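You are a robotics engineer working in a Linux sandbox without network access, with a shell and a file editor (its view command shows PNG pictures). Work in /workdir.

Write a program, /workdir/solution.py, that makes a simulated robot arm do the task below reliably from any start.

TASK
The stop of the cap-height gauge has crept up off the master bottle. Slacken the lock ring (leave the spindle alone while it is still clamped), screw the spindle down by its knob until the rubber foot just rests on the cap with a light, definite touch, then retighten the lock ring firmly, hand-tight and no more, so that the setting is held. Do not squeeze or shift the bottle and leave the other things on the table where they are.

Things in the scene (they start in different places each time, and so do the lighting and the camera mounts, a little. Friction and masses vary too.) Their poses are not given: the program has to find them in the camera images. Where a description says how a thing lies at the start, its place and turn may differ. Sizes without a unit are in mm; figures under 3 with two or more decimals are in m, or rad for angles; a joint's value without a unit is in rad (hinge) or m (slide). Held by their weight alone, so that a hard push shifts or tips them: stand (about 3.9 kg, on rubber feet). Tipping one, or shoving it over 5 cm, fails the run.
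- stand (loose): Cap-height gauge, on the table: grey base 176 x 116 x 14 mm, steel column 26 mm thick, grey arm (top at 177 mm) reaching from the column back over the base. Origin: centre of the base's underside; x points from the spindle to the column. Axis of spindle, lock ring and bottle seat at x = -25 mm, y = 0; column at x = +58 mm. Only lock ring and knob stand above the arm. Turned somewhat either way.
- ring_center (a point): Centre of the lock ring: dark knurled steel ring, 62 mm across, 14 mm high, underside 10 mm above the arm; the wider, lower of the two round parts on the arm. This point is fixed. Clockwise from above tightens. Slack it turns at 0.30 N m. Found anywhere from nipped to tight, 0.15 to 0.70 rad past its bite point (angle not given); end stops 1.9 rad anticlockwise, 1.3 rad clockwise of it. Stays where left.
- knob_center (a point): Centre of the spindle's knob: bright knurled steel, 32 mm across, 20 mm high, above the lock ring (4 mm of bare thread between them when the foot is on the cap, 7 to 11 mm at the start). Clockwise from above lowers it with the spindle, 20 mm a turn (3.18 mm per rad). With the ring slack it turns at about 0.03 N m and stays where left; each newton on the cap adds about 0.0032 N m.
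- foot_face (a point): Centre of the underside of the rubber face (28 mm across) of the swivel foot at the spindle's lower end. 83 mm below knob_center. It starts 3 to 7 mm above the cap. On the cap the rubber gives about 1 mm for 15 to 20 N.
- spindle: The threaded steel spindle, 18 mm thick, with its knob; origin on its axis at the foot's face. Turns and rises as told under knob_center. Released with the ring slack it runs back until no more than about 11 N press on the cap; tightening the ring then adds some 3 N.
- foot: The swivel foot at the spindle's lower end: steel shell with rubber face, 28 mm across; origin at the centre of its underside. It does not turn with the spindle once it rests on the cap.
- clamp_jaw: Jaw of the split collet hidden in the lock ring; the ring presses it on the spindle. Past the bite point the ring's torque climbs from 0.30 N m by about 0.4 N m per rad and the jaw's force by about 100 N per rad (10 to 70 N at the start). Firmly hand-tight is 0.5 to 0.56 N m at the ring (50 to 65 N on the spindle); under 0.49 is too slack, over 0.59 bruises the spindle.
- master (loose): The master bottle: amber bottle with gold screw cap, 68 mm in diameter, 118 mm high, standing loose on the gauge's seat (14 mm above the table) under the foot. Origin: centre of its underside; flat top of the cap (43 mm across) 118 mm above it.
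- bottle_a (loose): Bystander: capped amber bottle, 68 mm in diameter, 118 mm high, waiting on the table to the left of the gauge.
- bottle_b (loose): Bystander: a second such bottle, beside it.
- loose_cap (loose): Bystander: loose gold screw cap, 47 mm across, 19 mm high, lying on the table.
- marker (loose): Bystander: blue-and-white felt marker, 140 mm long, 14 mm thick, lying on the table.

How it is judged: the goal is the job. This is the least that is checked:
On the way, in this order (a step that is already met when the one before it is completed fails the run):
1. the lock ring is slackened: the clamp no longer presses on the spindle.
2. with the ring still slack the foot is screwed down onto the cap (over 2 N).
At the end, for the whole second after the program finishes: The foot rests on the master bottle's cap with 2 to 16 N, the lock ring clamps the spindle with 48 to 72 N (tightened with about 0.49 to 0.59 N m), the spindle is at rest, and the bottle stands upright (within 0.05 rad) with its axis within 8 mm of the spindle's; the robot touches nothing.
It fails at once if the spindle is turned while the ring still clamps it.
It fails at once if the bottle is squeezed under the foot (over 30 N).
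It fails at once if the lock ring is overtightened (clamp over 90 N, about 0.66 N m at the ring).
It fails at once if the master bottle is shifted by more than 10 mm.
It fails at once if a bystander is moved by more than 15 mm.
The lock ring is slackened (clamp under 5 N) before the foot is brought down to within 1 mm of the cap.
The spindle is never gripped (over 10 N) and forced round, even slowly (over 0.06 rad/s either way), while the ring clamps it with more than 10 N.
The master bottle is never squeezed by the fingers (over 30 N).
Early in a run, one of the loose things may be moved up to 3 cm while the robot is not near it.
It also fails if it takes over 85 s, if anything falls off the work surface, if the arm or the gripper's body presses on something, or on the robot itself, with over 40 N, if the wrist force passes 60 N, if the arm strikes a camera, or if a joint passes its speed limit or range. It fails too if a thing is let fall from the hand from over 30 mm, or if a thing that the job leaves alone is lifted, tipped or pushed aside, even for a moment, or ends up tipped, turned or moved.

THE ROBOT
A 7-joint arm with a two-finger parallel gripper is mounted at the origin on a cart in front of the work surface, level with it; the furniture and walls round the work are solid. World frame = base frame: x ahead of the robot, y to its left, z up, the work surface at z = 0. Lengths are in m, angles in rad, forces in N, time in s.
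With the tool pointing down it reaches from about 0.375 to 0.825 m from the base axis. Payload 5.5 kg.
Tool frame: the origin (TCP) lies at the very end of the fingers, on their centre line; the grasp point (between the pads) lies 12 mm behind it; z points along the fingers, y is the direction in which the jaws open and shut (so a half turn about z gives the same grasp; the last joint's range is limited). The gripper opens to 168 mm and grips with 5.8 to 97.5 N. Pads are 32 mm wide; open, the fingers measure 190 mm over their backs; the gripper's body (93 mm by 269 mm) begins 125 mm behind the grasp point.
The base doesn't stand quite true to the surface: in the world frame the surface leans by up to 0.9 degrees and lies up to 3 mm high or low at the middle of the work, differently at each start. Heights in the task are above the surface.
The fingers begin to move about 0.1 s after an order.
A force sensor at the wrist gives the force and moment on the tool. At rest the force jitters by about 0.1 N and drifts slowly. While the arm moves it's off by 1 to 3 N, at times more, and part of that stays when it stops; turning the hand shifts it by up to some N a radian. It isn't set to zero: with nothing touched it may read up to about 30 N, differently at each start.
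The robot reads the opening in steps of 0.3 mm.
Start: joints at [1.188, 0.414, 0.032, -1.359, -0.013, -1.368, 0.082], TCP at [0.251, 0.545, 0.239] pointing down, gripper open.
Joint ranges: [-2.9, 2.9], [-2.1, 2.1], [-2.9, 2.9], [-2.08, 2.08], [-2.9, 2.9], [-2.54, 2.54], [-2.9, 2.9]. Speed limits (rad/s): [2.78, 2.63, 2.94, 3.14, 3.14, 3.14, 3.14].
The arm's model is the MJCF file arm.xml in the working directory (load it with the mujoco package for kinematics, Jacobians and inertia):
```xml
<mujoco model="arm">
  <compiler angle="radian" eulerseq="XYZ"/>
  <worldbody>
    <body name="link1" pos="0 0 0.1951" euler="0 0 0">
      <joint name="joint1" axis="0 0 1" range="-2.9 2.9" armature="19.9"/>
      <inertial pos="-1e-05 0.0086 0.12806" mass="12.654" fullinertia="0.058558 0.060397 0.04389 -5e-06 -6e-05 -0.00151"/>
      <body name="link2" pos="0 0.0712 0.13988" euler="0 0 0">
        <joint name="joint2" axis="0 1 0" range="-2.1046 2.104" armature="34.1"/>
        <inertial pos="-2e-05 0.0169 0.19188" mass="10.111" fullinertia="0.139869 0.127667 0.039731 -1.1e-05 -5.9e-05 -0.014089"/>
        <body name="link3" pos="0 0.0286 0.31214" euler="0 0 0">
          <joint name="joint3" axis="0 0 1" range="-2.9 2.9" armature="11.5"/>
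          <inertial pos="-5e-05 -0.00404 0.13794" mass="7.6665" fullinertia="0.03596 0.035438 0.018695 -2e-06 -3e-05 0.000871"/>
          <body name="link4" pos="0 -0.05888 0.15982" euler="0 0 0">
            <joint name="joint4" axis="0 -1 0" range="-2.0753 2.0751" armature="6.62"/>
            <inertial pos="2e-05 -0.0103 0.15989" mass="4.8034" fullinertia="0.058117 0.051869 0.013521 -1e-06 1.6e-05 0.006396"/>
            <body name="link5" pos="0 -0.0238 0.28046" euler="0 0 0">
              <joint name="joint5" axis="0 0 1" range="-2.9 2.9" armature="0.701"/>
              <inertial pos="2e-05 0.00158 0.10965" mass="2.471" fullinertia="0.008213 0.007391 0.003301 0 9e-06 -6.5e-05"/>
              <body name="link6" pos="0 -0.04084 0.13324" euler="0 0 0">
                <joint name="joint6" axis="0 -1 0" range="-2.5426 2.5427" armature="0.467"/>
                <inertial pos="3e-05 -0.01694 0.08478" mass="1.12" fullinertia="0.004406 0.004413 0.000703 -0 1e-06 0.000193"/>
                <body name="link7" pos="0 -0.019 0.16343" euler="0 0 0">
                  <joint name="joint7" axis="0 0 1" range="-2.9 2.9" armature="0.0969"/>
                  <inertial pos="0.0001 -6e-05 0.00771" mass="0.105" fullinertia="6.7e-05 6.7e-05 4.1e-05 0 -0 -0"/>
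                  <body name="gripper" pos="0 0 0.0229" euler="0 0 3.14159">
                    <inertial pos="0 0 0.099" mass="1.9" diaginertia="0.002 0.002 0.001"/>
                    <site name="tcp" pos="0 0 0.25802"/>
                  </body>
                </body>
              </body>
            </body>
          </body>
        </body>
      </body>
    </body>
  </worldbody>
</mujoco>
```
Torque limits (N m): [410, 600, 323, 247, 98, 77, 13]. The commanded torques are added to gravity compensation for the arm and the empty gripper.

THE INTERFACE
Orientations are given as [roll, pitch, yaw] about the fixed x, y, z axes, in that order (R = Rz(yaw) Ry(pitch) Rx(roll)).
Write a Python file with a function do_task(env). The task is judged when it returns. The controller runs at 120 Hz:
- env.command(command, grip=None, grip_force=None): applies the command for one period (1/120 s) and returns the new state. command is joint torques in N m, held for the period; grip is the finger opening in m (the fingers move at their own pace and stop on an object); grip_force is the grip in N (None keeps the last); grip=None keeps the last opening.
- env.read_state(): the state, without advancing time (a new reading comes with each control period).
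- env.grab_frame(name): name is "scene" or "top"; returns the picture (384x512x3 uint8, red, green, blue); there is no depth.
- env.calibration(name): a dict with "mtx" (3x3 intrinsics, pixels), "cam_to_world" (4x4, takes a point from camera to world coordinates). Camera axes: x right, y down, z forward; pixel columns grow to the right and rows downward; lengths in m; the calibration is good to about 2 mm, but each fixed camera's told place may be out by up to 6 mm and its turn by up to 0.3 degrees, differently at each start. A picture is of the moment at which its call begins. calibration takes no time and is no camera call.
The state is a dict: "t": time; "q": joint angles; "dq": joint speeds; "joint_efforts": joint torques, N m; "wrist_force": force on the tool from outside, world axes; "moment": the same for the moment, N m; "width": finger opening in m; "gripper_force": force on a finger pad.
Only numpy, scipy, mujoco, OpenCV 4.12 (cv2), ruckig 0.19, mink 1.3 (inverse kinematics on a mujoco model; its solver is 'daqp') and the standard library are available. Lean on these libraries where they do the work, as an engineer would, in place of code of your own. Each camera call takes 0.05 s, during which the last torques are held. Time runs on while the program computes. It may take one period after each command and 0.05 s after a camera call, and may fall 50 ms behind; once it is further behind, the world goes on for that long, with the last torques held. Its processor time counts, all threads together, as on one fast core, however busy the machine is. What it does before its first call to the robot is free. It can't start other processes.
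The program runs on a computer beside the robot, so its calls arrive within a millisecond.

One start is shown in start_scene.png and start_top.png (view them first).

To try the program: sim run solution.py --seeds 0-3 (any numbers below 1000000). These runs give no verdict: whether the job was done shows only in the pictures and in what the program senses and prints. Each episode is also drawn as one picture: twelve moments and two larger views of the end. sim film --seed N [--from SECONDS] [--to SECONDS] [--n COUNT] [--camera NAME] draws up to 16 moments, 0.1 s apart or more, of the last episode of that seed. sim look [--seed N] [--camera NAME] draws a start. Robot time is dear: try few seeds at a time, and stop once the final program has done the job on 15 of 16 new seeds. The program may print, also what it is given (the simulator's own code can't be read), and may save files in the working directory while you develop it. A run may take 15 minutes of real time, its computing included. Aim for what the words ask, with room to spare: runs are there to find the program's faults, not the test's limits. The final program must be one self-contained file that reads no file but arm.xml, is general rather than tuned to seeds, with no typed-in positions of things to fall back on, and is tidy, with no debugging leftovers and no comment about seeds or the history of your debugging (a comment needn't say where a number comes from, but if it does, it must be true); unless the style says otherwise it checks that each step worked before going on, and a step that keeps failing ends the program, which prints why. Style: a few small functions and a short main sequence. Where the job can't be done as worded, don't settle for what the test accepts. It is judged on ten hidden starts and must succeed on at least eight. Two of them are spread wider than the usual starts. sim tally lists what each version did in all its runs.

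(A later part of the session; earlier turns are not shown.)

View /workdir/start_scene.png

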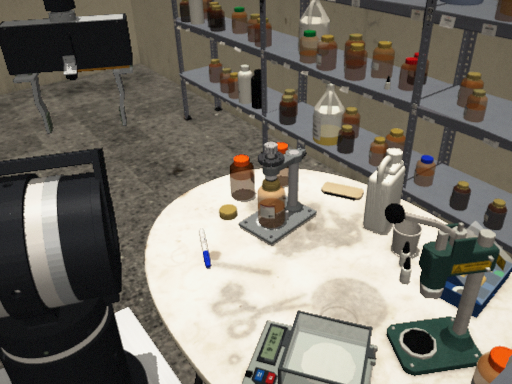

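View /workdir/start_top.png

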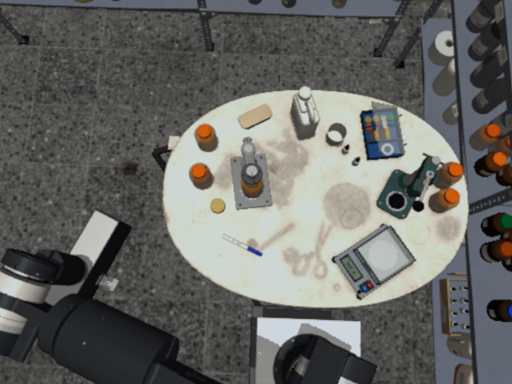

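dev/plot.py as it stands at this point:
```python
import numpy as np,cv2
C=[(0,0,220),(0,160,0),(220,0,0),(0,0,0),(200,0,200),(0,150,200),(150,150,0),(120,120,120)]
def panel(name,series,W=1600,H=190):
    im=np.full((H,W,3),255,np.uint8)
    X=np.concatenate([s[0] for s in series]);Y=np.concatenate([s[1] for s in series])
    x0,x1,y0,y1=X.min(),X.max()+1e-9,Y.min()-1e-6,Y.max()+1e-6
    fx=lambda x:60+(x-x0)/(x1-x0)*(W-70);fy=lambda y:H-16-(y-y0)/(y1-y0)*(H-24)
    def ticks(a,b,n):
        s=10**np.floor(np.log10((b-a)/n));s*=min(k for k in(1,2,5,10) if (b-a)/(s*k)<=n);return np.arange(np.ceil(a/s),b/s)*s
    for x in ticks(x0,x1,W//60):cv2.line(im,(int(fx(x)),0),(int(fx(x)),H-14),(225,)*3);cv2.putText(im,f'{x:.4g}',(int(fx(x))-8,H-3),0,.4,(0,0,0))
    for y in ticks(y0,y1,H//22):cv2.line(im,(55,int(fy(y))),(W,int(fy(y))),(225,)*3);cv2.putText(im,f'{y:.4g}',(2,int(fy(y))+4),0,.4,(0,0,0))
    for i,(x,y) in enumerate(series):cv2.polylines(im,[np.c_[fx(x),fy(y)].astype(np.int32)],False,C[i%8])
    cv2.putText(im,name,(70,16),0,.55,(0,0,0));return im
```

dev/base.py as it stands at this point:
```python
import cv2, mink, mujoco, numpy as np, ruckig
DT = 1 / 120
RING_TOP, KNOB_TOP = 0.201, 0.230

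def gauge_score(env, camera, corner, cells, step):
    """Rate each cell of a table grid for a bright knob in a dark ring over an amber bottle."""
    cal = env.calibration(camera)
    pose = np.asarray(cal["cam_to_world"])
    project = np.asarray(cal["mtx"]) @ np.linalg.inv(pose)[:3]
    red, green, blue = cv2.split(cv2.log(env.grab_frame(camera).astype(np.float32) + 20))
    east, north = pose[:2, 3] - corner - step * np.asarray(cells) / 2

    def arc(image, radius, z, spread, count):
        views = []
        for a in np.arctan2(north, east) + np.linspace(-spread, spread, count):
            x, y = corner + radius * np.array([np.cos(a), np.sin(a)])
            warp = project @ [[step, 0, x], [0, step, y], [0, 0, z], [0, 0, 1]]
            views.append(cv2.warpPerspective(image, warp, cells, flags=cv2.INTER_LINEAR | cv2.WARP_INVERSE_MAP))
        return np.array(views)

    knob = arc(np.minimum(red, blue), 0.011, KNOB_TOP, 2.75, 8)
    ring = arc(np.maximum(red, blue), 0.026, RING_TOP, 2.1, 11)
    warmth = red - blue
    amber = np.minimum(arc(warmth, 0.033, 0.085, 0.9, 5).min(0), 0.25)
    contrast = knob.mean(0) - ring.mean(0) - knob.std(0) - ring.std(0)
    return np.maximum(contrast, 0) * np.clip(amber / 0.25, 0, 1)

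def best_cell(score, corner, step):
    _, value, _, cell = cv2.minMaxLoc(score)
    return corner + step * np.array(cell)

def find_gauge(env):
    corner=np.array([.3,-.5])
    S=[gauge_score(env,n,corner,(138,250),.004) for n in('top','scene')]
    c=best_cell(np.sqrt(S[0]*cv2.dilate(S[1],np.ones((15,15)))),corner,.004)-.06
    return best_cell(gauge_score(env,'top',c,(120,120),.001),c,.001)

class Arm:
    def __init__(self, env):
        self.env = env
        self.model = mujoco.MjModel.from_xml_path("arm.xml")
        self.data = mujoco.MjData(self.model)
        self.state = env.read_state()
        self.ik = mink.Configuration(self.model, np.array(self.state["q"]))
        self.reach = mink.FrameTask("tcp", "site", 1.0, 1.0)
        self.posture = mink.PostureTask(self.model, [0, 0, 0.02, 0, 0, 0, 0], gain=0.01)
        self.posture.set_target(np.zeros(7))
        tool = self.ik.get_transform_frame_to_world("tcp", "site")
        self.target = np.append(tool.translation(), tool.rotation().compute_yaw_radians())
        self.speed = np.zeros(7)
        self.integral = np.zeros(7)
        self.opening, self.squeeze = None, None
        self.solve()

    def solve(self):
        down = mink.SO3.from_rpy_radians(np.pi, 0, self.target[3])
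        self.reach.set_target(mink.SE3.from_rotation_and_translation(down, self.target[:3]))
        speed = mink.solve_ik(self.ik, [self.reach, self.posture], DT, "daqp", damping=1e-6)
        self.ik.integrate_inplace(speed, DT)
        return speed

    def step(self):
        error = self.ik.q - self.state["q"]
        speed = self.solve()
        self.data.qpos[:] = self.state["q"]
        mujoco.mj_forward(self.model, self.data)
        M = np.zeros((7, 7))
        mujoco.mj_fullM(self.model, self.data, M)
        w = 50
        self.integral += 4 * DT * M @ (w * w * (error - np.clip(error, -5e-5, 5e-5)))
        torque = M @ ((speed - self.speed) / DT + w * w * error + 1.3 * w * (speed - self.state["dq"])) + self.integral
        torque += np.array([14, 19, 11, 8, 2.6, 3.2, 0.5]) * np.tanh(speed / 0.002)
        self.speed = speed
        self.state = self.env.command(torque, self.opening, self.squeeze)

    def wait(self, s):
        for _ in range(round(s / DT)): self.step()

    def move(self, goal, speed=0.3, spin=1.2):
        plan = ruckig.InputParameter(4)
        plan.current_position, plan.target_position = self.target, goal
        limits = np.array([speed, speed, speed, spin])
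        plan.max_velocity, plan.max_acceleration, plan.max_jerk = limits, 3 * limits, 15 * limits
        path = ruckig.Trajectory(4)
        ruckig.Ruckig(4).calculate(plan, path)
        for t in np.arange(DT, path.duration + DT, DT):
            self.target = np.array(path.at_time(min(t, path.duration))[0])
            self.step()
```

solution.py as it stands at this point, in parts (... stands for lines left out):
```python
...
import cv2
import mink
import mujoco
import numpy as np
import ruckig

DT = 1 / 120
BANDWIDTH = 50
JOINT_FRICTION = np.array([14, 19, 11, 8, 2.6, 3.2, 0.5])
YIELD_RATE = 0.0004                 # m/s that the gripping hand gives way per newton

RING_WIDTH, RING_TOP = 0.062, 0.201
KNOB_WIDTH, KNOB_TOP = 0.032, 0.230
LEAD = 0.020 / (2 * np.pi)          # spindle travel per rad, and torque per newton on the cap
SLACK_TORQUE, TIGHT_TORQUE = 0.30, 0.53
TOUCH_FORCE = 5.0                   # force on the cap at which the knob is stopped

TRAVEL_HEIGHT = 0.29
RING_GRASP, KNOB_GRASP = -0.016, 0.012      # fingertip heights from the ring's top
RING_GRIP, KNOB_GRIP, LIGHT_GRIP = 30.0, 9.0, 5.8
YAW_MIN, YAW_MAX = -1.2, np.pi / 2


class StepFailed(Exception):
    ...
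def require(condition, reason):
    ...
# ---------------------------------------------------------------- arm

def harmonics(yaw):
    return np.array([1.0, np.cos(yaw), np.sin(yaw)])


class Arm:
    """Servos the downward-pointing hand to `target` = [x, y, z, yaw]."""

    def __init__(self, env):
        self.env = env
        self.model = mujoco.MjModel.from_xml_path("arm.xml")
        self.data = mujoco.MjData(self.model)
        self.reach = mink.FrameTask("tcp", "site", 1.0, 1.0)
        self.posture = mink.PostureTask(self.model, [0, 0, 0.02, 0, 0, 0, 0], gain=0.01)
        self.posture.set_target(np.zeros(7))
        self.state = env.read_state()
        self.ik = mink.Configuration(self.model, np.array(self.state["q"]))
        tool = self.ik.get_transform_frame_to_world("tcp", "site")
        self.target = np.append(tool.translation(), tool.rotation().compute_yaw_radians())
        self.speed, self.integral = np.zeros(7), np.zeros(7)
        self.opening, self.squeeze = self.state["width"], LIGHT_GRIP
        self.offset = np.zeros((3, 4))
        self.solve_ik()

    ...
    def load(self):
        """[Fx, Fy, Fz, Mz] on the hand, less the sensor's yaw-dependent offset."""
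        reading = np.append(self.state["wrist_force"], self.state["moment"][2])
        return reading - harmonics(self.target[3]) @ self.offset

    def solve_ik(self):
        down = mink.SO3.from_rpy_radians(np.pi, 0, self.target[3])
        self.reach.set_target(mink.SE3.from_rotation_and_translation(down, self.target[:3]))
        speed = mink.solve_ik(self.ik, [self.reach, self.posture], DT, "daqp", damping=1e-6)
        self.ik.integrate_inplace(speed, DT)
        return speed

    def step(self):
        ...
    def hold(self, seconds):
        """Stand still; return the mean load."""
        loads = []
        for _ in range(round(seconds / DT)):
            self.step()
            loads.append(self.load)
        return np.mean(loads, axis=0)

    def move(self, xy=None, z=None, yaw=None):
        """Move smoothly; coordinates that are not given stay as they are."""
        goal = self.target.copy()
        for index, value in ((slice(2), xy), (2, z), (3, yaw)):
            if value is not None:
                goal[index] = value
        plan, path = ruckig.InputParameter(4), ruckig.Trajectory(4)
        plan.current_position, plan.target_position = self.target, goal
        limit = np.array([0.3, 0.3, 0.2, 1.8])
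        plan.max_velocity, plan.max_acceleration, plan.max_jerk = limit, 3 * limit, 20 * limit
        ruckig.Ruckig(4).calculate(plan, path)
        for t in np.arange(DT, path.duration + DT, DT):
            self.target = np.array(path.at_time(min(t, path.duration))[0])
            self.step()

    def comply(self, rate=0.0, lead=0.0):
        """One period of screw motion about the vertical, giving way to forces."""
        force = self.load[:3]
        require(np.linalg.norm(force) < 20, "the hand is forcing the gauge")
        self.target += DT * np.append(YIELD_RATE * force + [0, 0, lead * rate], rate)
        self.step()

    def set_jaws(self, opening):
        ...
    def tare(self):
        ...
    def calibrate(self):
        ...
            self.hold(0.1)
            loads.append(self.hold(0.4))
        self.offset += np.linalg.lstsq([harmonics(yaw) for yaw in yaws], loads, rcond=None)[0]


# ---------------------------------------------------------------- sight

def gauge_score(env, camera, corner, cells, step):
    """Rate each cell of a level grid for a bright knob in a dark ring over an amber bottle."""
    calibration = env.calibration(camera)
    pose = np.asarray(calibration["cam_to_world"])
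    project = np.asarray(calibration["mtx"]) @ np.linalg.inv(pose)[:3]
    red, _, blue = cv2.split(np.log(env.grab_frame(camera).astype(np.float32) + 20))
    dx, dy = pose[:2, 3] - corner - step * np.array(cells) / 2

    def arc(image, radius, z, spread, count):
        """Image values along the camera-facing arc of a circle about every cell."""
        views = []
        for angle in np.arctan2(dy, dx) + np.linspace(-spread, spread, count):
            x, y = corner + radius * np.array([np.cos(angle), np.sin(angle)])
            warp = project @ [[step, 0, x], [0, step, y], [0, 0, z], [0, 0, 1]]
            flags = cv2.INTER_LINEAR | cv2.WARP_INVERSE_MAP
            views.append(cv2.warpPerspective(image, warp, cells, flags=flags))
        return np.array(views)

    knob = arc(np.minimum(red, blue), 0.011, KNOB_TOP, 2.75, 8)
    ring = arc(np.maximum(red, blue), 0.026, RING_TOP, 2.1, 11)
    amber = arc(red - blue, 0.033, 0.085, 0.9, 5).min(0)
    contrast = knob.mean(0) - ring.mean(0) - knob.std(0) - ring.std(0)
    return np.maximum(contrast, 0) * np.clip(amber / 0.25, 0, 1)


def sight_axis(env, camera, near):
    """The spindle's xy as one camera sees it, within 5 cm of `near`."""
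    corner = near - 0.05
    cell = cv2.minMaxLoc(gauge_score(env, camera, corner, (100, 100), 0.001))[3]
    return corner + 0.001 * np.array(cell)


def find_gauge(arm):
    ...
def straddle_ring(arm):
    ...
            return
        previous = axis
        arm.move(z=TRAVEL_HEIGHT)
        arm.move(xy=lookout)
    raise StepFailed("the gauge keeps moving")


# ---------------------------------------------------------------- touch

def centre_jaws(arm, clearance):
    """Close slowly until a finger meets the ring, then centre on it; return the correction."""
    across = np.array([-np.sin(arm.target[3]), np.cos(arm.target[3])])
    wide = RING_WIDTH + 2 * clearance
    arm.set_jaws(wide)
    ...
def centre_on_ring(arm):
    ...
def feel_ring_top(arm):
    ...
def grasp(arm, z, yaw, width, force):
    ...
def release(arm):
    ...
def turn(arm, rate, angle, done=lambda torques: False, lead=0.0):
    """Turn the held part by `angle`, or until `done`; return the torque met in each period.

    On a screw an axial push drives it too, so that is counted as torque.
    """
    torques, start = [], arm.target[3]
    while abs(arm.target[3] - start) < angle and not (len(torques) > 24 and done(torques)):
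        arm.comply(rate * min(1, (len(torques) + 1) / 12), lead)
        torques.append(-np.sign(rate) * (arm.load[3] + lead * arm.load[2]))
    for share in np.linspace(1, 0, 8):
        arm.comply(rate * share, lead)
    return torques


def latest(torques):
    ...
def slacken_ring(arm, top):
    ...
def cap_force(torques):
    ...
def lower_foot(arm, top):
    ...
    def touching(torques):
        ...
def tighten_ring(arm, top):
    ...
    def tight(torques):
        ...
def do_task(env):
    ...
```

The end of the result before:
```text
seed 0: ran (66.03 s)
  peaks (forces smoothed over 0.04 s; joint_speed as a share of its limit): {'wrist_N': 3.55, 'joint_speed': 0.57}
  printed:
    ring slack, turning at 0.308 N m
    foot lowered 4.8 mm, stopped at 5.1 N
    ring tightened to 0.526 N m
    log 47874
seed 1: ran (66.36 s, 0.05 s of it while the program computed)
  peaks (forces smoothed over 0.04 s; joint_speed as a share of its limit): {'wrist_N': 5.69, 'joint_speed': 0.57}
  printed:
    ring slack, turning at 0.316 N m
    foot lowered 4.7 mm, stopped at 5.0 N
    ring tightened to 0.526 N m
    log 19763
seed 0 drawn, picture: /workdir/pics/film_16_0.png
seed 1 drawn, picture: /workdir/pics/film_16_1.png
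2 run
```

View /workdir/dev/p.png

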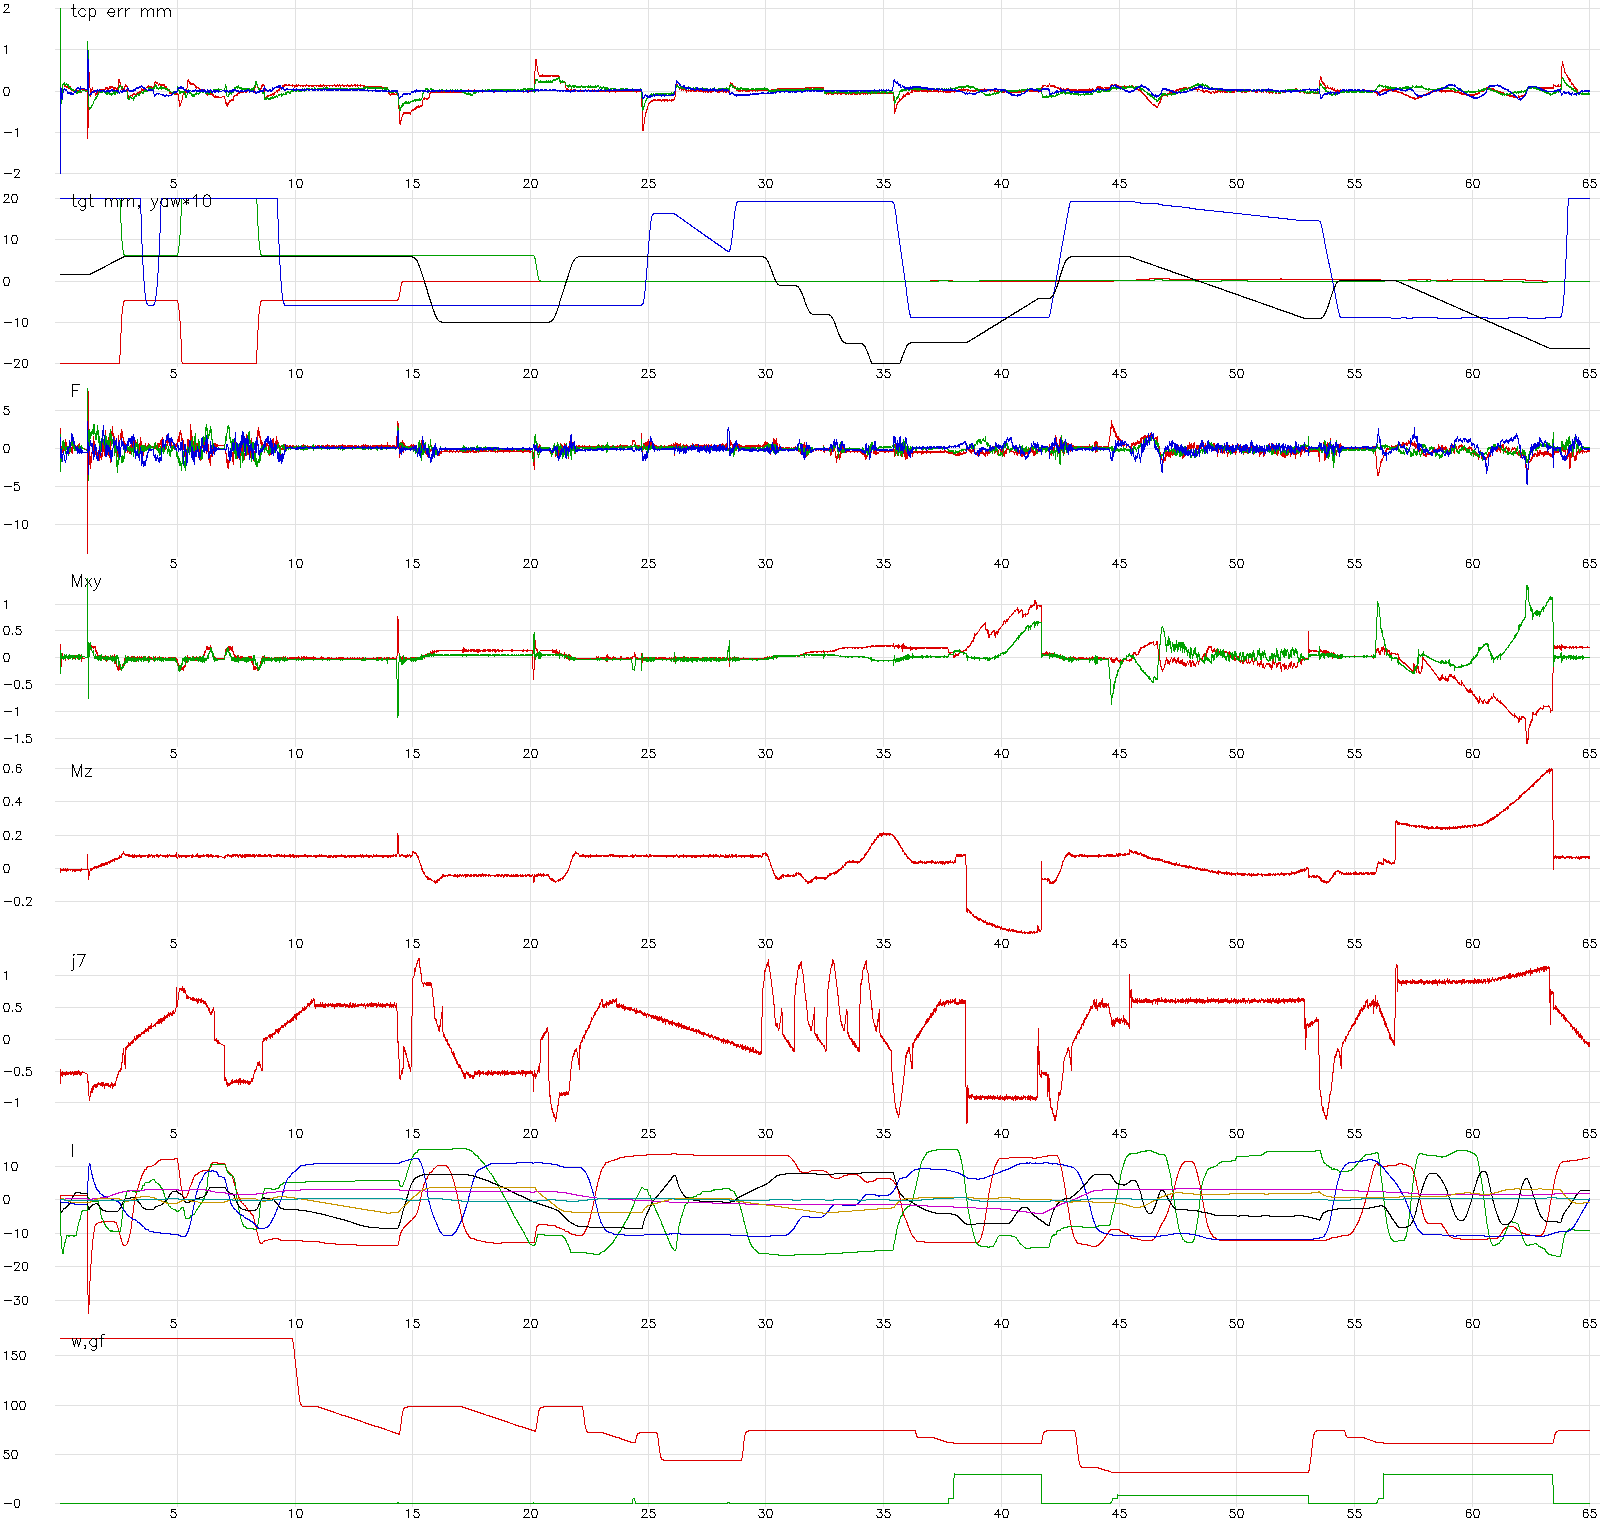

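```bash
cd /workdir; cat > dev/tq.py <<'E'
import pickle,sys
from plot import *
Ls=[pickle.load(open(f'dev/l_{k}.pkl','rb')) for k in sys.argv[1:]]
sm=lambda v:np.convolve(v,np.ones(12)/12,'valid')
rows=[]
for ph in('slacken_ring','lower_foot','tighten_ring'):
    A=[];B=[];Cc=[]
    for L in Ls:
        m=np.flatnonzero(np.char.startswith(L['ph'],ph+'/turn'))[20:-8]
        if len(m)<20: continue
        y=np.abs(L['target'][m,-1]-L['target'][m[0],-1]);l=L['load'][m]
        A.append((sm(y),sm(l[:,-1]+(.00318*l[:,2] if ph=='lower_foot' else 0))));B.append((sm(y),sm(L['joint_efforts'][m,6]-L['joint_efforts'][m[20:60],6].mean())))
        Cc.append((sm(y),sm(np.linalg.norm(l[:,3:5],axis=1))))
    rows.append(np.hstack([panel(ph,A,650,400),panel('j7',B,550,400),panel('bend',Cc,450,400)]))
cv2.imwrite('dev/p.png',np.vstack(rows))
E
python3 dev/tq.py 47874 19763
python3 - <<'E'
import pickle,numpy as np
for k in(47874,19763):
    L=pickle.load(open(f'dev/l_{k}.pkl','rb'))
    for ph in('tighten_ring/grasp/comply','lower_foot/grasp/comply'):
        m=np.flatnonzero(L['ph']==ph)[:120];F=L['wrist_force'][m];M=L['moment'][m]
        print(np.polyfit(M[:,1],F[:,0],1)[0]**-1,np.polyfit(M[:,0],F[:,1],1)[0]**-1,F.std(0))
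    p=np.array([x.split('/')[0] for x in L['ph']]);print([(str(p[i]),float(L['t'][i].round(1))) for i in range(len(p)) if p[i]!=p[i-1]])
E
cat solution.py - > dev/t3.py <<'E'
import pickle
def do_task(env):
    arm=Arm(env);arm.move(z=TRAVEL_HEIGHT);axis=find_gauge(arm);a=env.grab_frame('scene');b=sight_axis(env,'scene',axis)
    arm.move(xy=axis,yaw=YAW_MAX);arm.move(z=.189);arm.hold(.1);c=env.grab_frame('scene');print(b,sight_axis(env,'scene',axis)-b)
    k=int(abs(env.calibration("top")["cam_to_world"][0][3])*1e7)%100000
    pickle.dump((axis,a,c,env.calibration('scene')),open(f'/workdir/dev/r_{k}.pkl','wb'))
E
sim run dev/t3.py --seeds 0-5 | grep -v drawn
python3 - <<'E'
import pickle,glob,cv2,numpy as np
T=[]
for f in glob.glob('dev/r_*.pkl'):
    ax,a,b,c=pickle.load(open(f,'rb'));p=c['mtx']@(np.linalg.inv(c['cam_to_world'])@[*ax,.16,1])[:3];u,v=(p[:2]/p[2]).astype(int)
    T.append(np.vstack([cv2.resize(i[v-55:v+55,u-45:u+45,::-1],None,fx=3,fy=3,interpolation=2) for i in(a,b)]))
cv2.imwrite('dev/r.png',np.hstack(T))
E
```

View /workdir/dev/p.png

View /workdir/dev/r.png

```text
-0.28253944629578853 0.29976594801835543 [0.69712642 0.23909667 0.41748684]
-0.2789853317313695 0.2627400853490565 [0.76281303 0.17028639 0.3258334 ]
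[('straddle_ring', 0.0), ('centre_on_ring', 10.2), ('feel_ring_top', 26.7), ('calibrate', 30.8), ('slacken_ring', 36.9), ('lower_foot', 43.5), ('tighten_ring', 55.1), ('move', 63.4), ('hold', 64.4)]
-0.28871339092972415 0.28205165160667384 [1.14516744 0.20983271 0.56079148]
-0.243384229100577 0.1901768714857402 [1.03918992 0.1540977  0.46340753]
[('straddle_ring', 0.0), ('centre_on_ring', 9.8), ('feel_ring_top', 24.7), ('calibrate', 29.3), ('slacken_ring', 35.4), ('lower_foot', 42.0), ('tighten_ring', 53.5), ('move', 63.7), ('hold', 64.7)]
seed 0: ran (5.48 s)
  peaks (forces smoothed over 0.04 s; joint_speed as a share of its limit): {'wrist_N': 2.58, 'joint_speed': 0.31}
  printed:
    [0.561 0.17 ] [-0.01  -0.014]
seed 1: ran (5.34 s)
  peaks (forces smoothed over 0.04 s; joint_speed as a share of its limit): {'wrist_N': 8.41, 'joint_speed': 0.31}
  printed:
    [0.463 0.19 ] [-0.007 -0.013]
seed 2: ran (5.47 s)
  peaks (forces smoothed over 0.04 s; joint_speed as a share of its limit): {'wrist_N': 4.94, 'joint_speed': 0.31}
  printed:
    [0.552 0.164] [0. 0.]
seed 3: ran (5.64 s)
  peaks (forces smoothed over 0.04 s; joint_speed as a share of its limit): {'wrist_N': 6.06, 'joint_speed': 0.31}
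  printed:
    [0.438 0.104] [-0.001  0.   ]
seed 4: ran (5.28 s)
  peaks (forces smoothed over 0.04 s; joint_speed as a share of its limit): {'wrist_N': 13.6, 'joint_speed': 0.33}
  printed:
    [0.532 0.22 ] [-0.005 -0.005]
seed 5: ran (5.48 s)
  peaks (forces smoothed over 0.04 s; joint_speed as a share of its limit): {'wrist_N': 7.43, 'joint_speed': 0.31}
  printed:
    [0.452 0.159] [-0.009 -0.013]
6 run
```

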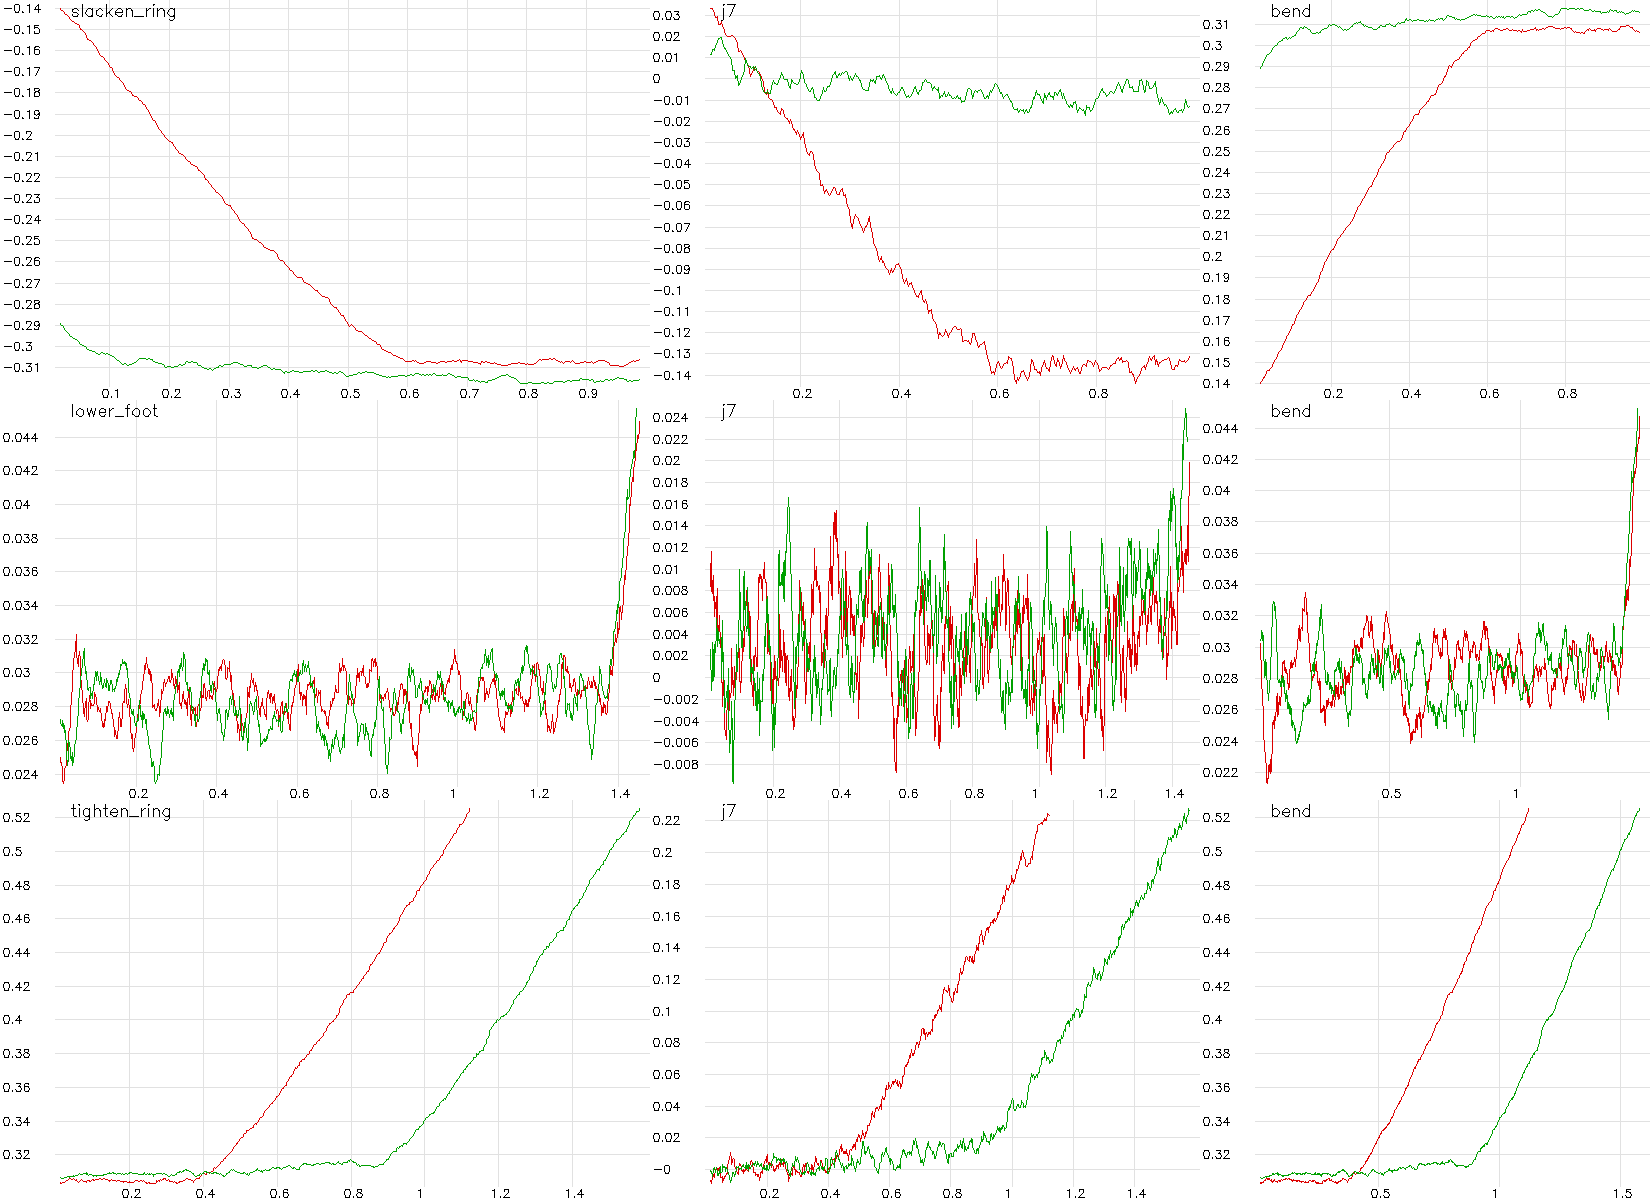

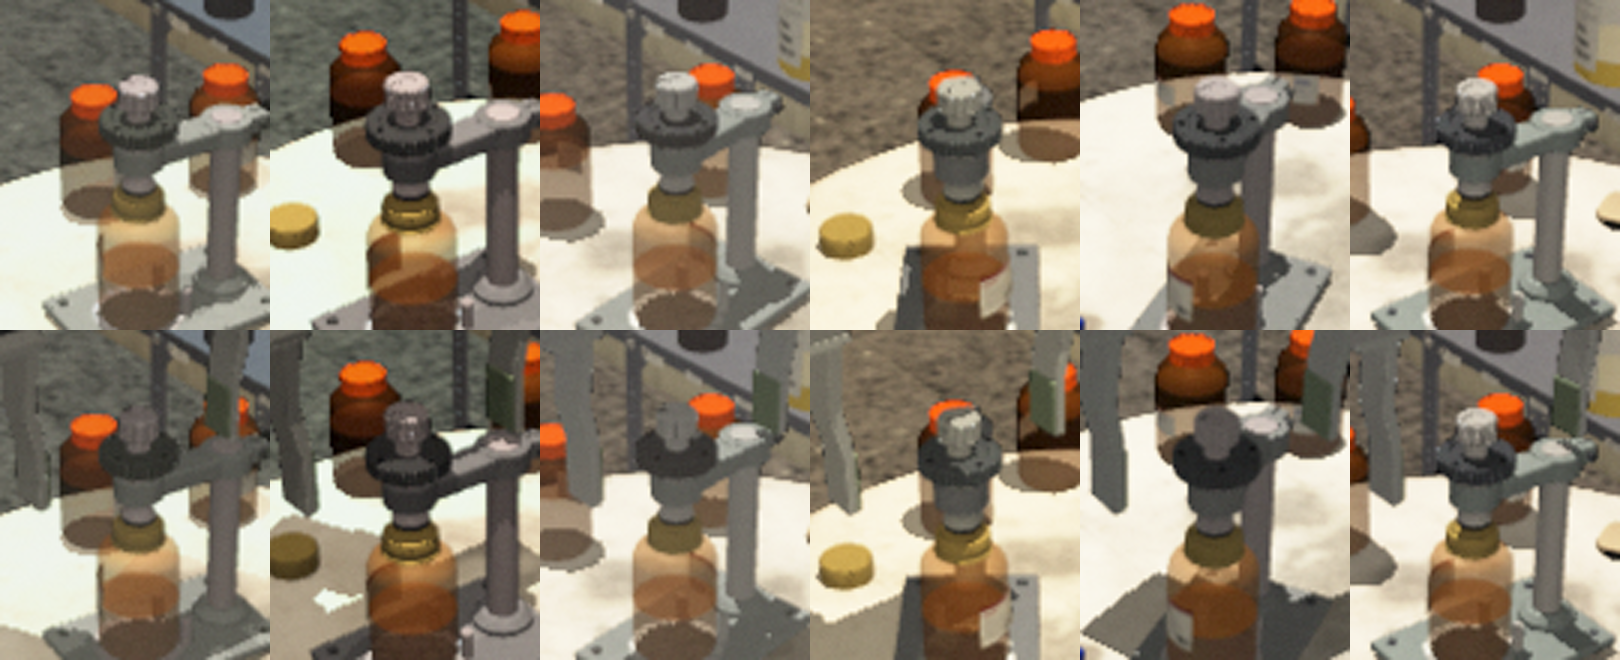

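```bash
cd /workdir; python3 - <<'E'
s=open('solution.py').read()
def R(a,b):
    global s
    assert s.count(a)==1,a
    s=s.replace(a,b)
R('''per newton

RING_W''','''per newton
LEAN_RATE = 0.04                    # rad/s that it tilts per N m of bending
SENSOR_HEIGHT = 0.28                # from the gripped part up to the wrist sensor

RING_W''')
R('[x, y, z, yaw]."""','[x, y, z, yaw], tilted by `lean`."""')
R("        self.offset = np.zeros((3, 4))\n","        self.lean, self.offset = np.zeros(3), np.zeros((3, 6))\n")
R("[Fx, Fy, Fz, Mz] on","Force and moment on")
R('self.state["moment"][2])','self.state["moment"])')
R("down = mink.SO3.from","down = mink.SO3.exp(self.lean) @ mink.SO3.from")
R('''    def move(self''','''    def rest(self):
        """Leave the arm to its joint friction, so that it stays put during camera calls."""
        self.hold(0.2)
        self.integral[:] = 0
        self.state = self.env.command(np.zeros(7))

    def move(self''')
R('''giving way to forces."""
        force = self.load[:3]
''','''giving way to all other loads."""
        force, moment = np.split(self.load, 2)
''')
R('''lead * rate], rate)
''','''lead * rate], rate)
        if self.squeeze >= RING_GRIP:       # a lighter grip bends too little to be measured
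            self.lean[:2] += DT * LEAN_RATE * (moment + np.cross([0, 0, SENSOR_HEIGHT], force))[:2]
''')
R("arm.load[3] + lead","arm.load[5] + lead")
R('''def gauge_score(env''','''def look(env, camera):
    """A camera's position and projection matrix, and the logarithms of its red and blue images."""
    calibration = env.calibration(camera)
    pose = np.asarray(calibration["cam_to_world"])
    red, _, blue = cv2.split(np.log(env.grab_frame(camera).astype(np.float32) + 20))
    return pose[:3, 3], np.asarray(calibration["mtx"]) @ np.linalg.inv(pose)[:3], red, blue


def gauge_score(env''')
R('''    calibration = env.calibration(camera)
    pose = np.asarray(calibration["cam_to_world"])
    project = np.asarray(calibration["mtx"]) @ np.linalg.inv(pose)[:3]
    red, _, blue = cv2.split(np.log(env.grab_frame(camera).astype(np.float32) + 20))
    dx, dy = pose[:2, 3] -''','''    eye, project, red, blue = look(env, camera)
    dx, dy = eye[:2] -''')
i=s.index("def sight_axis");j=s.index("# ---------------------------------------------------------------- touch")
s=s[:i]+'''def find_gauge(env):
    """The spindle's xy: where both cameras see the gauge, refined in the view from the top."""
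    corner, cells, step = np.array([0.25, -0.6]), (150, 300), 0.004      # the arm's reach
    for _ in range(3):
        top, scene = (gauge_score(env, name, corner, cells, step) for name in ("top", "scene"))
        _, score, _, cell = cv2.minMaxLoc(np.sqrt(top * cv2.dilate(scene, np.ones((15, 15)))))
        if score > 0.13:
            near = corner + step * np.array(cell) - 0.02
            cell = cv2.minMaxLoc(gauge_score(env, "top", near, (40, 40), 0.001))[3]
            return near + 0.001 * np.array(cell)
    raise StepFailed("the cameras do not show the gauge")


def bottle_patch(env, axis, margin):
    """The master bottle's tint as seen from the side, which the hand's shadow hardly changes."""
    _, project, red, blue = look(env, "scene")
    u, v, depth = project @ [*axis, 0.11, 1]
    size = 48 + 2 * margin
    return cv2.getRectSubPix(red - blue, (size, size), (u / depth, v / depth))


def straddle_ring(arm):
    """Lower the open jaws round the ring; go back and look again if it has moved meanwhile."""
    lookout, previous, margin = arm.target[:2].copy(), np.full(2, np.inf), 20
    for _ in range(3):
        arm.move(z=TRAVEL_HEIGHT)
        arm.move(xy=lookout)
        arm.rest()
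        before_axis = None
        axis = find_gauge(arm.env)
        before = bottle_patch(arm.env, axis, 0)
        arm.move(xy=axis, yaw=YAW_MAX)
        arm.move(z=RING_TOP - 0.012)
        arm.rest()
        after = bottle_patch(arm.env, axis, margin)
        match = cv2.minMaxLoc(cv2.matchTemplate(after, before, cv2.TM_CCOEFF_NORMED))[3]
        if match == (margin, margin) or np.linalg.norm(axis - previous) < 0.004:
            return
        print("the gauge seems to have moved; looking again")
        previous = axis
    raise StepFailed("the gauge keeps moving")


'''.replace("        before_axis = None\n","")+s[j:]
open('solution.py','w').write(s)
E
python3 - <<'E'
import pickle,glob,cv2,numpy as np,solution as S
class E:
    def __init__(s,i,c):s.i,s.c=i,c
    def calibration(s,n):return s.c
    def grab_frame(s,n):return s.i
for f in glob.glob('dev/r_*.pkl'):
    ax,a,b,c=pickle.load(open(f,'rb'));print(cv2.minMaxLoc(cv2.matchTemplate(S.bottle_patch(E(b,c),ax,20),S.bottle_patch(E(a,c),ax,0),cv2.TM_CCOEFF_NORMED))[1::2])
E
cat > dev/audit.py <<'E'

def audit_ring(arm,top):
    grasp(arm,top+RING_GRASP,YAW_MIN,RING_WIDTH,RING_GRIP)
    T=turn(arm,.4,2.9,lambda T:latest(T)>.4);print('to end stop',arm.target[3]-YAW_MIN,'first',np.mean(T[14:24]));release(arm)
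def audit_knob(arm,top):
    grasp(arm,top+.008,0,KNOB_WIDTH,KNOB_GRIP)
    T=turn(arm,.1,.3,lead=LEAD);release(arm)
    print('cap force on unscrewing',((np.mean(T[-60:])-np.reshape(T[12:252],(-1,24)).mean(1))/LEAD).round(1))
def do_task(env):
    arm=Arm(env);straddle_ring(arm);centre_on_ring(arm);top=feel_ring_top(arm);arm.calibrate()
    slacken_ring(arm,top);lower_foot(arm,top);tighten_ring(arm,top);print('lean',arm.lean,'yaw',arm.target[3]);arm.hold(1.5)
    audit_ring(arm,top);audit_knob(arm,top)
E
cat solution.py dev/audit.py dev/logtail.py > dev/t2.py; sim run dev/t2.py --seeds 1-3
sed -i "s/'tighten_ring'):/'tighten_ring','audit_ring'):/; s/    rows.append/    if A: rows.append/; s/,400)/,330)/g" dev/tq.py; python3 dev/tq.py 19763 66119 41024
```

View /workdir/dev/p.png

```text
(0.9945354461669922, (20, 20))
(0.962492048740387, (20, 20))
(0.9989252090454102, (20, 20))
(0.9948933124542236, (20, 20))
(0.9898632764816284, (20, 20))
(0.9983956217765808, (20, 20))
seed 1: stopped at 32.91 s: the program stopped with an error, or used up its computing time (32.91 s)
  peaks (forces smoothed over 0.04 s; joint_speed as a share of its limit): {'wrist_N': 14.98, 'joint_speed': 0.57}
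  printed:
    Traceback (most recent call last):
      File "/workdir/dev/t2.py", line 394, in do_task
        try: _do(env)
             ~~~^^^^^
      File "/workdir/dev/t2.py", line 382, in do_task
        slacken_ring(arm,top);lower_foot(arm,top);tighten_ring(arm,top);print('lean',arm.lean,'yaw',arm.target[3]);arm.hold(1.5)
        ~~~~~~~~~~~~^^^^^^^^^
      File "/workdir/dev/t2.py", line 314, in slacken_ring
        torques = turn(arm, 0.35, angle)
      File "/workdir/dev/t2.py", line 299, in turn
        arm.comply(rate * min(1, (len(torques) + 1) / 12), lead)
        ~~~~~~~~~~^^^^^^^^^^^^^^^^^^^^^^^^^^^^^^^^^^^^^^^^^^^^^^
      File "/workdir/dev/t2.py", line 125, in comply
        require(np.linalg.norm(force) < 20, "the hand is forcing the gauge")
        ~~~~~~~^^^^^^^^^^^^^^^^^^^^^^^^^^^^^^^^^^^^^^^^^^^^^^^^^^^^^^^^^^^^^
      File "/workdir/dev/t2.py", line 37, in require
        raise StepFailed(reason)
    program.StepFailed: the hand is forcing the gauge
    log 19763
seed 2: stopped at 34.18 s: the program stopped with an error, or used up its computing time (34.18 s)
  peaks (forces smoothed over 0.04 s; joint_speed as a share of its limit): {'wrist_N': 10.74, 'joint_speed': 0.57}
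  printed:
    Traceback (most recent call last):
      File "/workdir/dev/t2.py", line 394, in do_task
        try: _do(env)
             ~~~^^^^^
      File "/workdir/dev/t2.py", line 382, in do_task
        slacken_ring(arm,top);lower_foot(arm,top);tighten_ring(arm,top);print('lean',arm.lean,'yaw',arm.target[3]);arm.hold(1.5)
        ~~~~~~~~~~~~^^^^^^^^^
      File "/workdir/dev/t2.py", line 313, in slacken_ring
        grasp(arm, top + RING_GRASP, -0.5, RING_WIDTH, RING_GRIP)
        ~~~~~^^^^^^^^^^^^^^^^^^^^^^^^^^^^^^^^^^^^^^^^^^^^^^^^^^^^
      File "/workdir/dev/t2.py", line 283, in grasp
        arm.comply()
        ~~~~~~~~~~^^
      File "/workdir/dev/t2.py", line 125, in comply
        require(np.linalg.norm(force) < 20, "the hand is forcing the gauge")
        ~~~~~~~^^^^^^^^^^^^^^^^^^^^^^^^^^^^^^^^^^^^^^^^^^^^^^^^^^^^^^^^^^^^^
      File "/workdir/dev/t2.py", line 37, in require
        raise StepFailed(reason)
    program.StepFailed: the hand is forcing the gauge
    log 66119
seed 3: stopped at 35.80 s: the program stopped with an error, or used up its computing time (35.8 s)
  peaks (forces smoothed over 0.04 s; joint_speed as a share of its limit): {'wrist_N': 14.9, 'joint_speed': 0.57}
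  printed:
    Traceback (most recent call last):
      File "/workdir/dev/t2.py", line 394, in do_task
        try: _do(env)
             ~~~^^^^^
      File "/workdir/dev/t2.py", line 382, in do_task
        slacken_ring(arm,top);lower_foot(arm,top);tighten_ring(arm,top);print('lean',arm.lean,'yaw',arm.target[3]);arm.hold(1.5)
        ~~~~~~~~~~~~^^^^^^^^^
      File "/workdir/dev/t2.py", line 314, in slacken_ring
        torques = turn(arm, 0.35, angle)
      File "/workdir/dev/t2.py", line 299, in turn
        arm.comply(rate * min(1, (len(torques) + 1) / 12), lead)
        ~~~~~~~~~~^^^^^^^^^^^^^^^^^^^^^^^^^^^^^^^^^^^^^^^^^^^^^^
      File "/workdir/dev/t2.py", line 125, in comply
        require(np.linalg.norm(force) < 20, "the hand is forcing the gauge")
        ~~~~~~~^^^^^^^^^^^^^^^^^^^^^^^^^^^^^^^^^^^^^^^^^^^^^^^^^^^^^^^^^^^^^
      File "/workdir/dev/t2.py", line 37, in require
        raise StepFailed(reason)
    program.StepFailed: the hand is forcing the gauge
    log 41024
seed 1 drawn, picture: /workdir/pics/film_25_1.png
seed 2 drawn, picture: /workdir/pics/film_25_2.png
seed 3 drawn, picture: /workdir/pics/film_25_3.png
3 run
Traceback (most recent call last):
  File "/workdir/dev/tq.py", line 15, in <module>
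    cv2.imwrite('dev/p.png',np.vstack(rows))
                            ~~~~~~~~~^^^^^^
ValueError: need at least one array to concatenate
```

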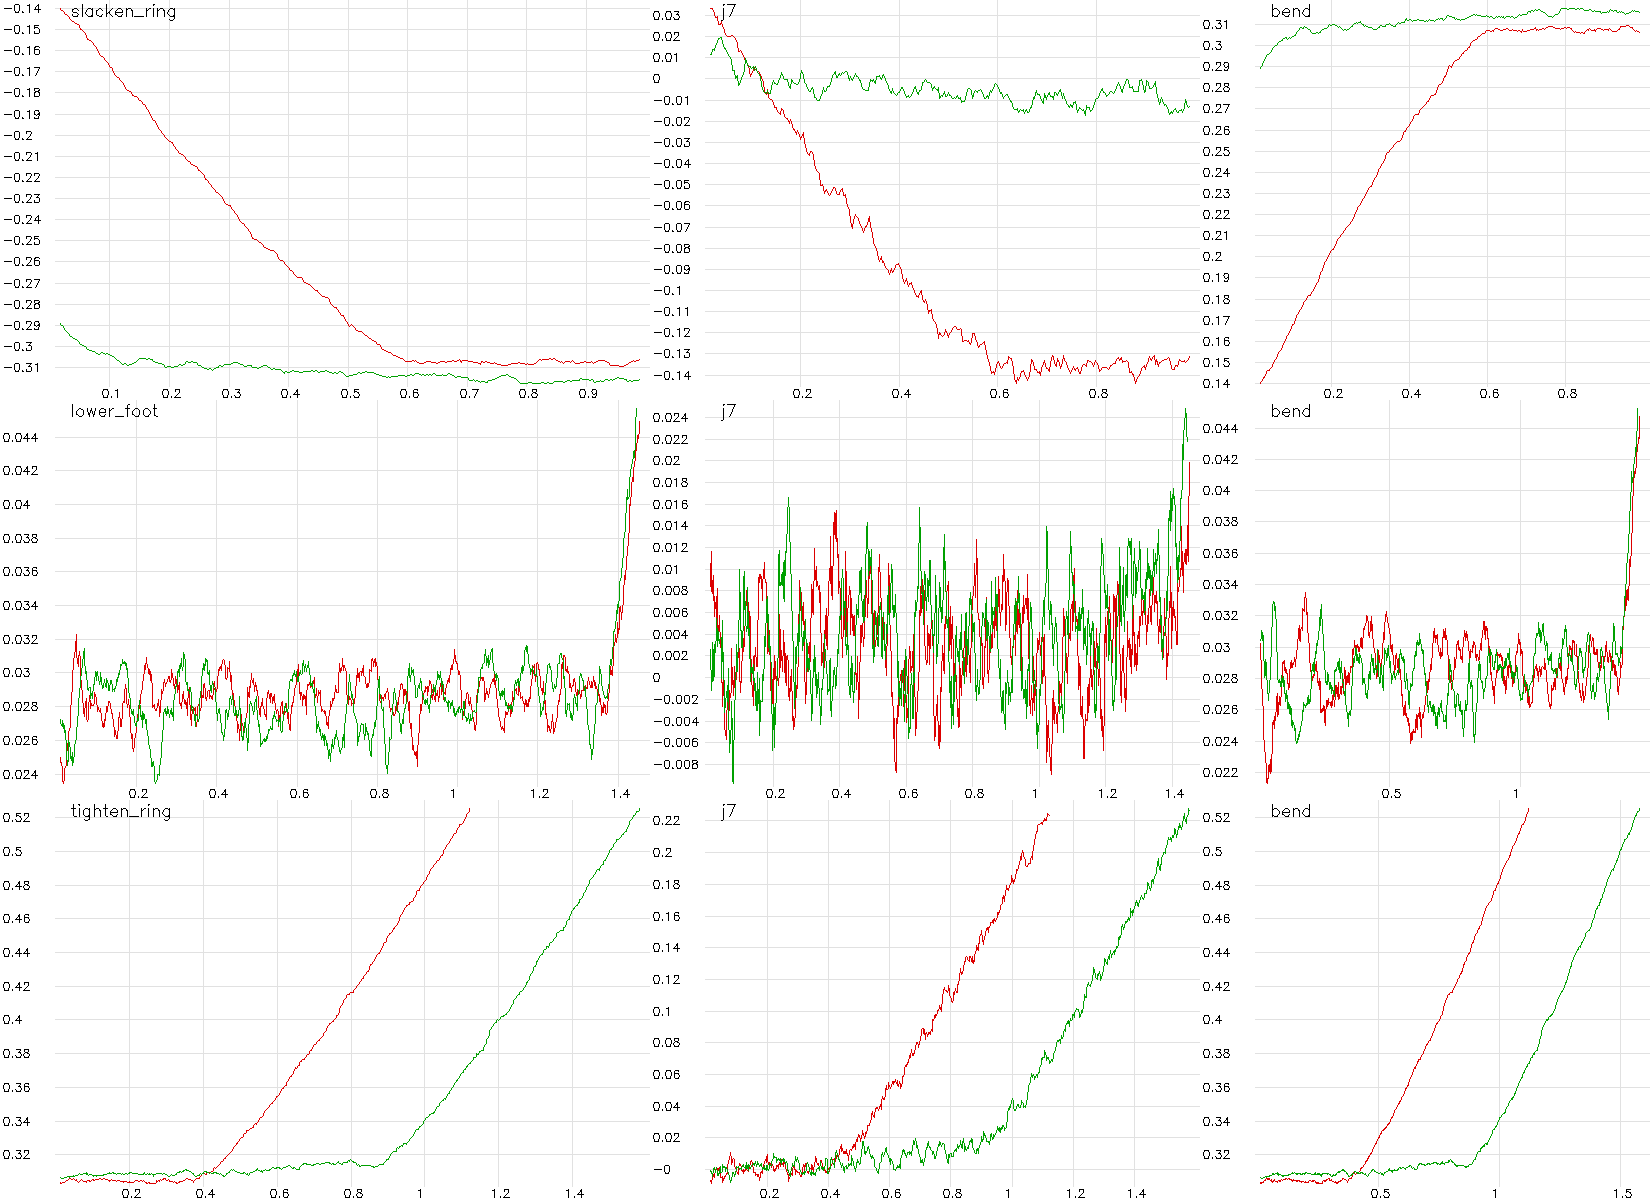

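```bash
cd /workdir; python3 - <<'E'
import pickle,numpy as np
np.set_printoptions(precision=2,suppress=True,linewidth=150)
L=pickle.load(open('dev/l_19763.pkl','rb'));l=L['load'][-40:]
print(np.c_[l,(l[:,3:]+np.cross([0,0,.28],l[:,:3]))[:,:2],L['gripper_force'][-40:]])
E
```

```text
[[  0.13  -0.08  -0.37  -0.04  -0.07   0.17  -0.02  -0.03  30.  ]
 [  0.18  -0.12  -0.34  -0.03  -0.08   0.17  -0.    -0.03  30.  ]
 [  0.23  -0.17  -0.45  -0.03  -0.07   0.17   0.02  -0.01  30.  ]
 [  0.17  -0.14  -0.49  -0.03  -0.07   0.17   0.01  -0.02  30.  ]
 [  0.16  -0.07  -0.5   -0.04  -0.07   0.18  -0.02  -0.03  30.  ]
 [  0.37  -0.    -0.1   -0.01  -0.11   0.17  -0.01  -0.01  30.  ]
 [  0.25  -0.09  -0.1   -0.    -0.11   0.17   0.02  -0.04  30.  ]
 [  0.43   0.1   -0.02  -0.01  -0.1    0.17  -0.03   0.02  30.  ]
 [  0.51  -0.03  -0.63   0.02  -0.16   0.17   0.02  -0.01  30.  ]
 [  0.29  -0.06  -0.59   0.    -0.1    0.17   0.02  -0.02  30.  ]
 [  0.45   0.03  -0.81   0.01  -0.13   0.17  -0.    -0.01  30.  ]
 [  0.3    0.05  -0.93   0.01  -0.12   0.18  -0.    -0.04  30.  ]
 [  0.63   0.17  -0.53   0.03  -0.15   0.17  -0.02   0.03  30.  ]
 [  0.75   0.07  -1.19   0.08  -0.27   0.17   0.06  -0.06  30.  ]
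 [ -0.01   0.13   0.05   0.01  -0.03   0.17  -0.03  -0.04  30.  ]
 [  1.5    0.4   -0.67   0.11  -0.41   0.17  -0.01   0.01  30.  ]
 [  0.13   0.16  -1.02   0.08  -0.16   0.18   0.03  -0.12  30.  ]
 [  0.57   0.33   0.67   0.03  -0.09   0.17  -0.06   0.07  30.  ]
 [  1.66   0.15  -2.09   0.17  -0.56   0.17   0.12  -0.1   30.  ]
 [ -0.38  -1.2    0.46  -0.32   0.13   0.18   0.02   0.02  30.  ]
 [  2.22   0.34  -0.67   0.04  -0.62   0.19  -0.05  -0.    30.  ]
 [  0.01  -0.37  -0.87  -0.04  -0.17   0.19   0.07  -0.17  30.  ]
 [  0.58  -0.38   0.96  -0.22  -0.14   0.18  -0.11   0.02  30.  ]
 [  1.79  -0.19  -2.3   -0.02  -0.63   0.18   0.03  -0.12  30.  ]
 [ -0.97  -0.64   0.18  -0.25   0.2    0.18  -0.07  -0.07  30.  ]
 [  2.83   0.01   0.54  -0.09  -0.64   0.19  -0.09   0.16  30.  ]
 [  0.17  -1.01  -1.14  -0.18  -0.34   0.19   0.1   -0.3   30.  ]
 [ -0.6   -0.37   3.82  -0.36   0.38   0.19  -0.26   0.21  30.  ]
 [  4.13  -0.5   -2.11  -0.04  -1.13   0.2    0.11   0.02  30.  ]
 [ -3.82  -3.33  -0.99  -0.82   0.74   0.2    0.11  -0.33  30.01]
 [  1.85   0.76   4.51  -0.2    0.01   0.2   -0.41   0.53  30.  ]
 [  3.04  -3.37  -5.12  -0.36  -1.22   0.14   0.59  -0.37  30.  ]
 [ -5.85  -4.61   4.68  -1.64   1.67  -0.    -0.35   0.03  30.02]
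 [  6.98   3.91   1.15   0.6   -1.39  -0.08  -0.5    0.57  30.01]
 [ -2.91  -7.09  -9.34  -0.89  -0.05  -0.27   1.1   -0.86  29.99]
 [ -2.63  -4.    11.42  -2.2    1.53  -0.3   -1.09   0.8   30.01]
 [  9.66   7.05  -6.61   1.71  -2.8   -0.24  -0.26  -0.1   30.05]
 [-14.25 -11.25  -6.04  -2.     2.94  -0.34   1.15  -1.05  30.05]
 [  9.08  -1.37  16.71  -2.24  -0.3   -0.29  -1.86   2.24  29.96]
 [ 10.02   7.51 -19.76   2.38  -3.73  -0.25   0.28  -0.92  30.07]]
```

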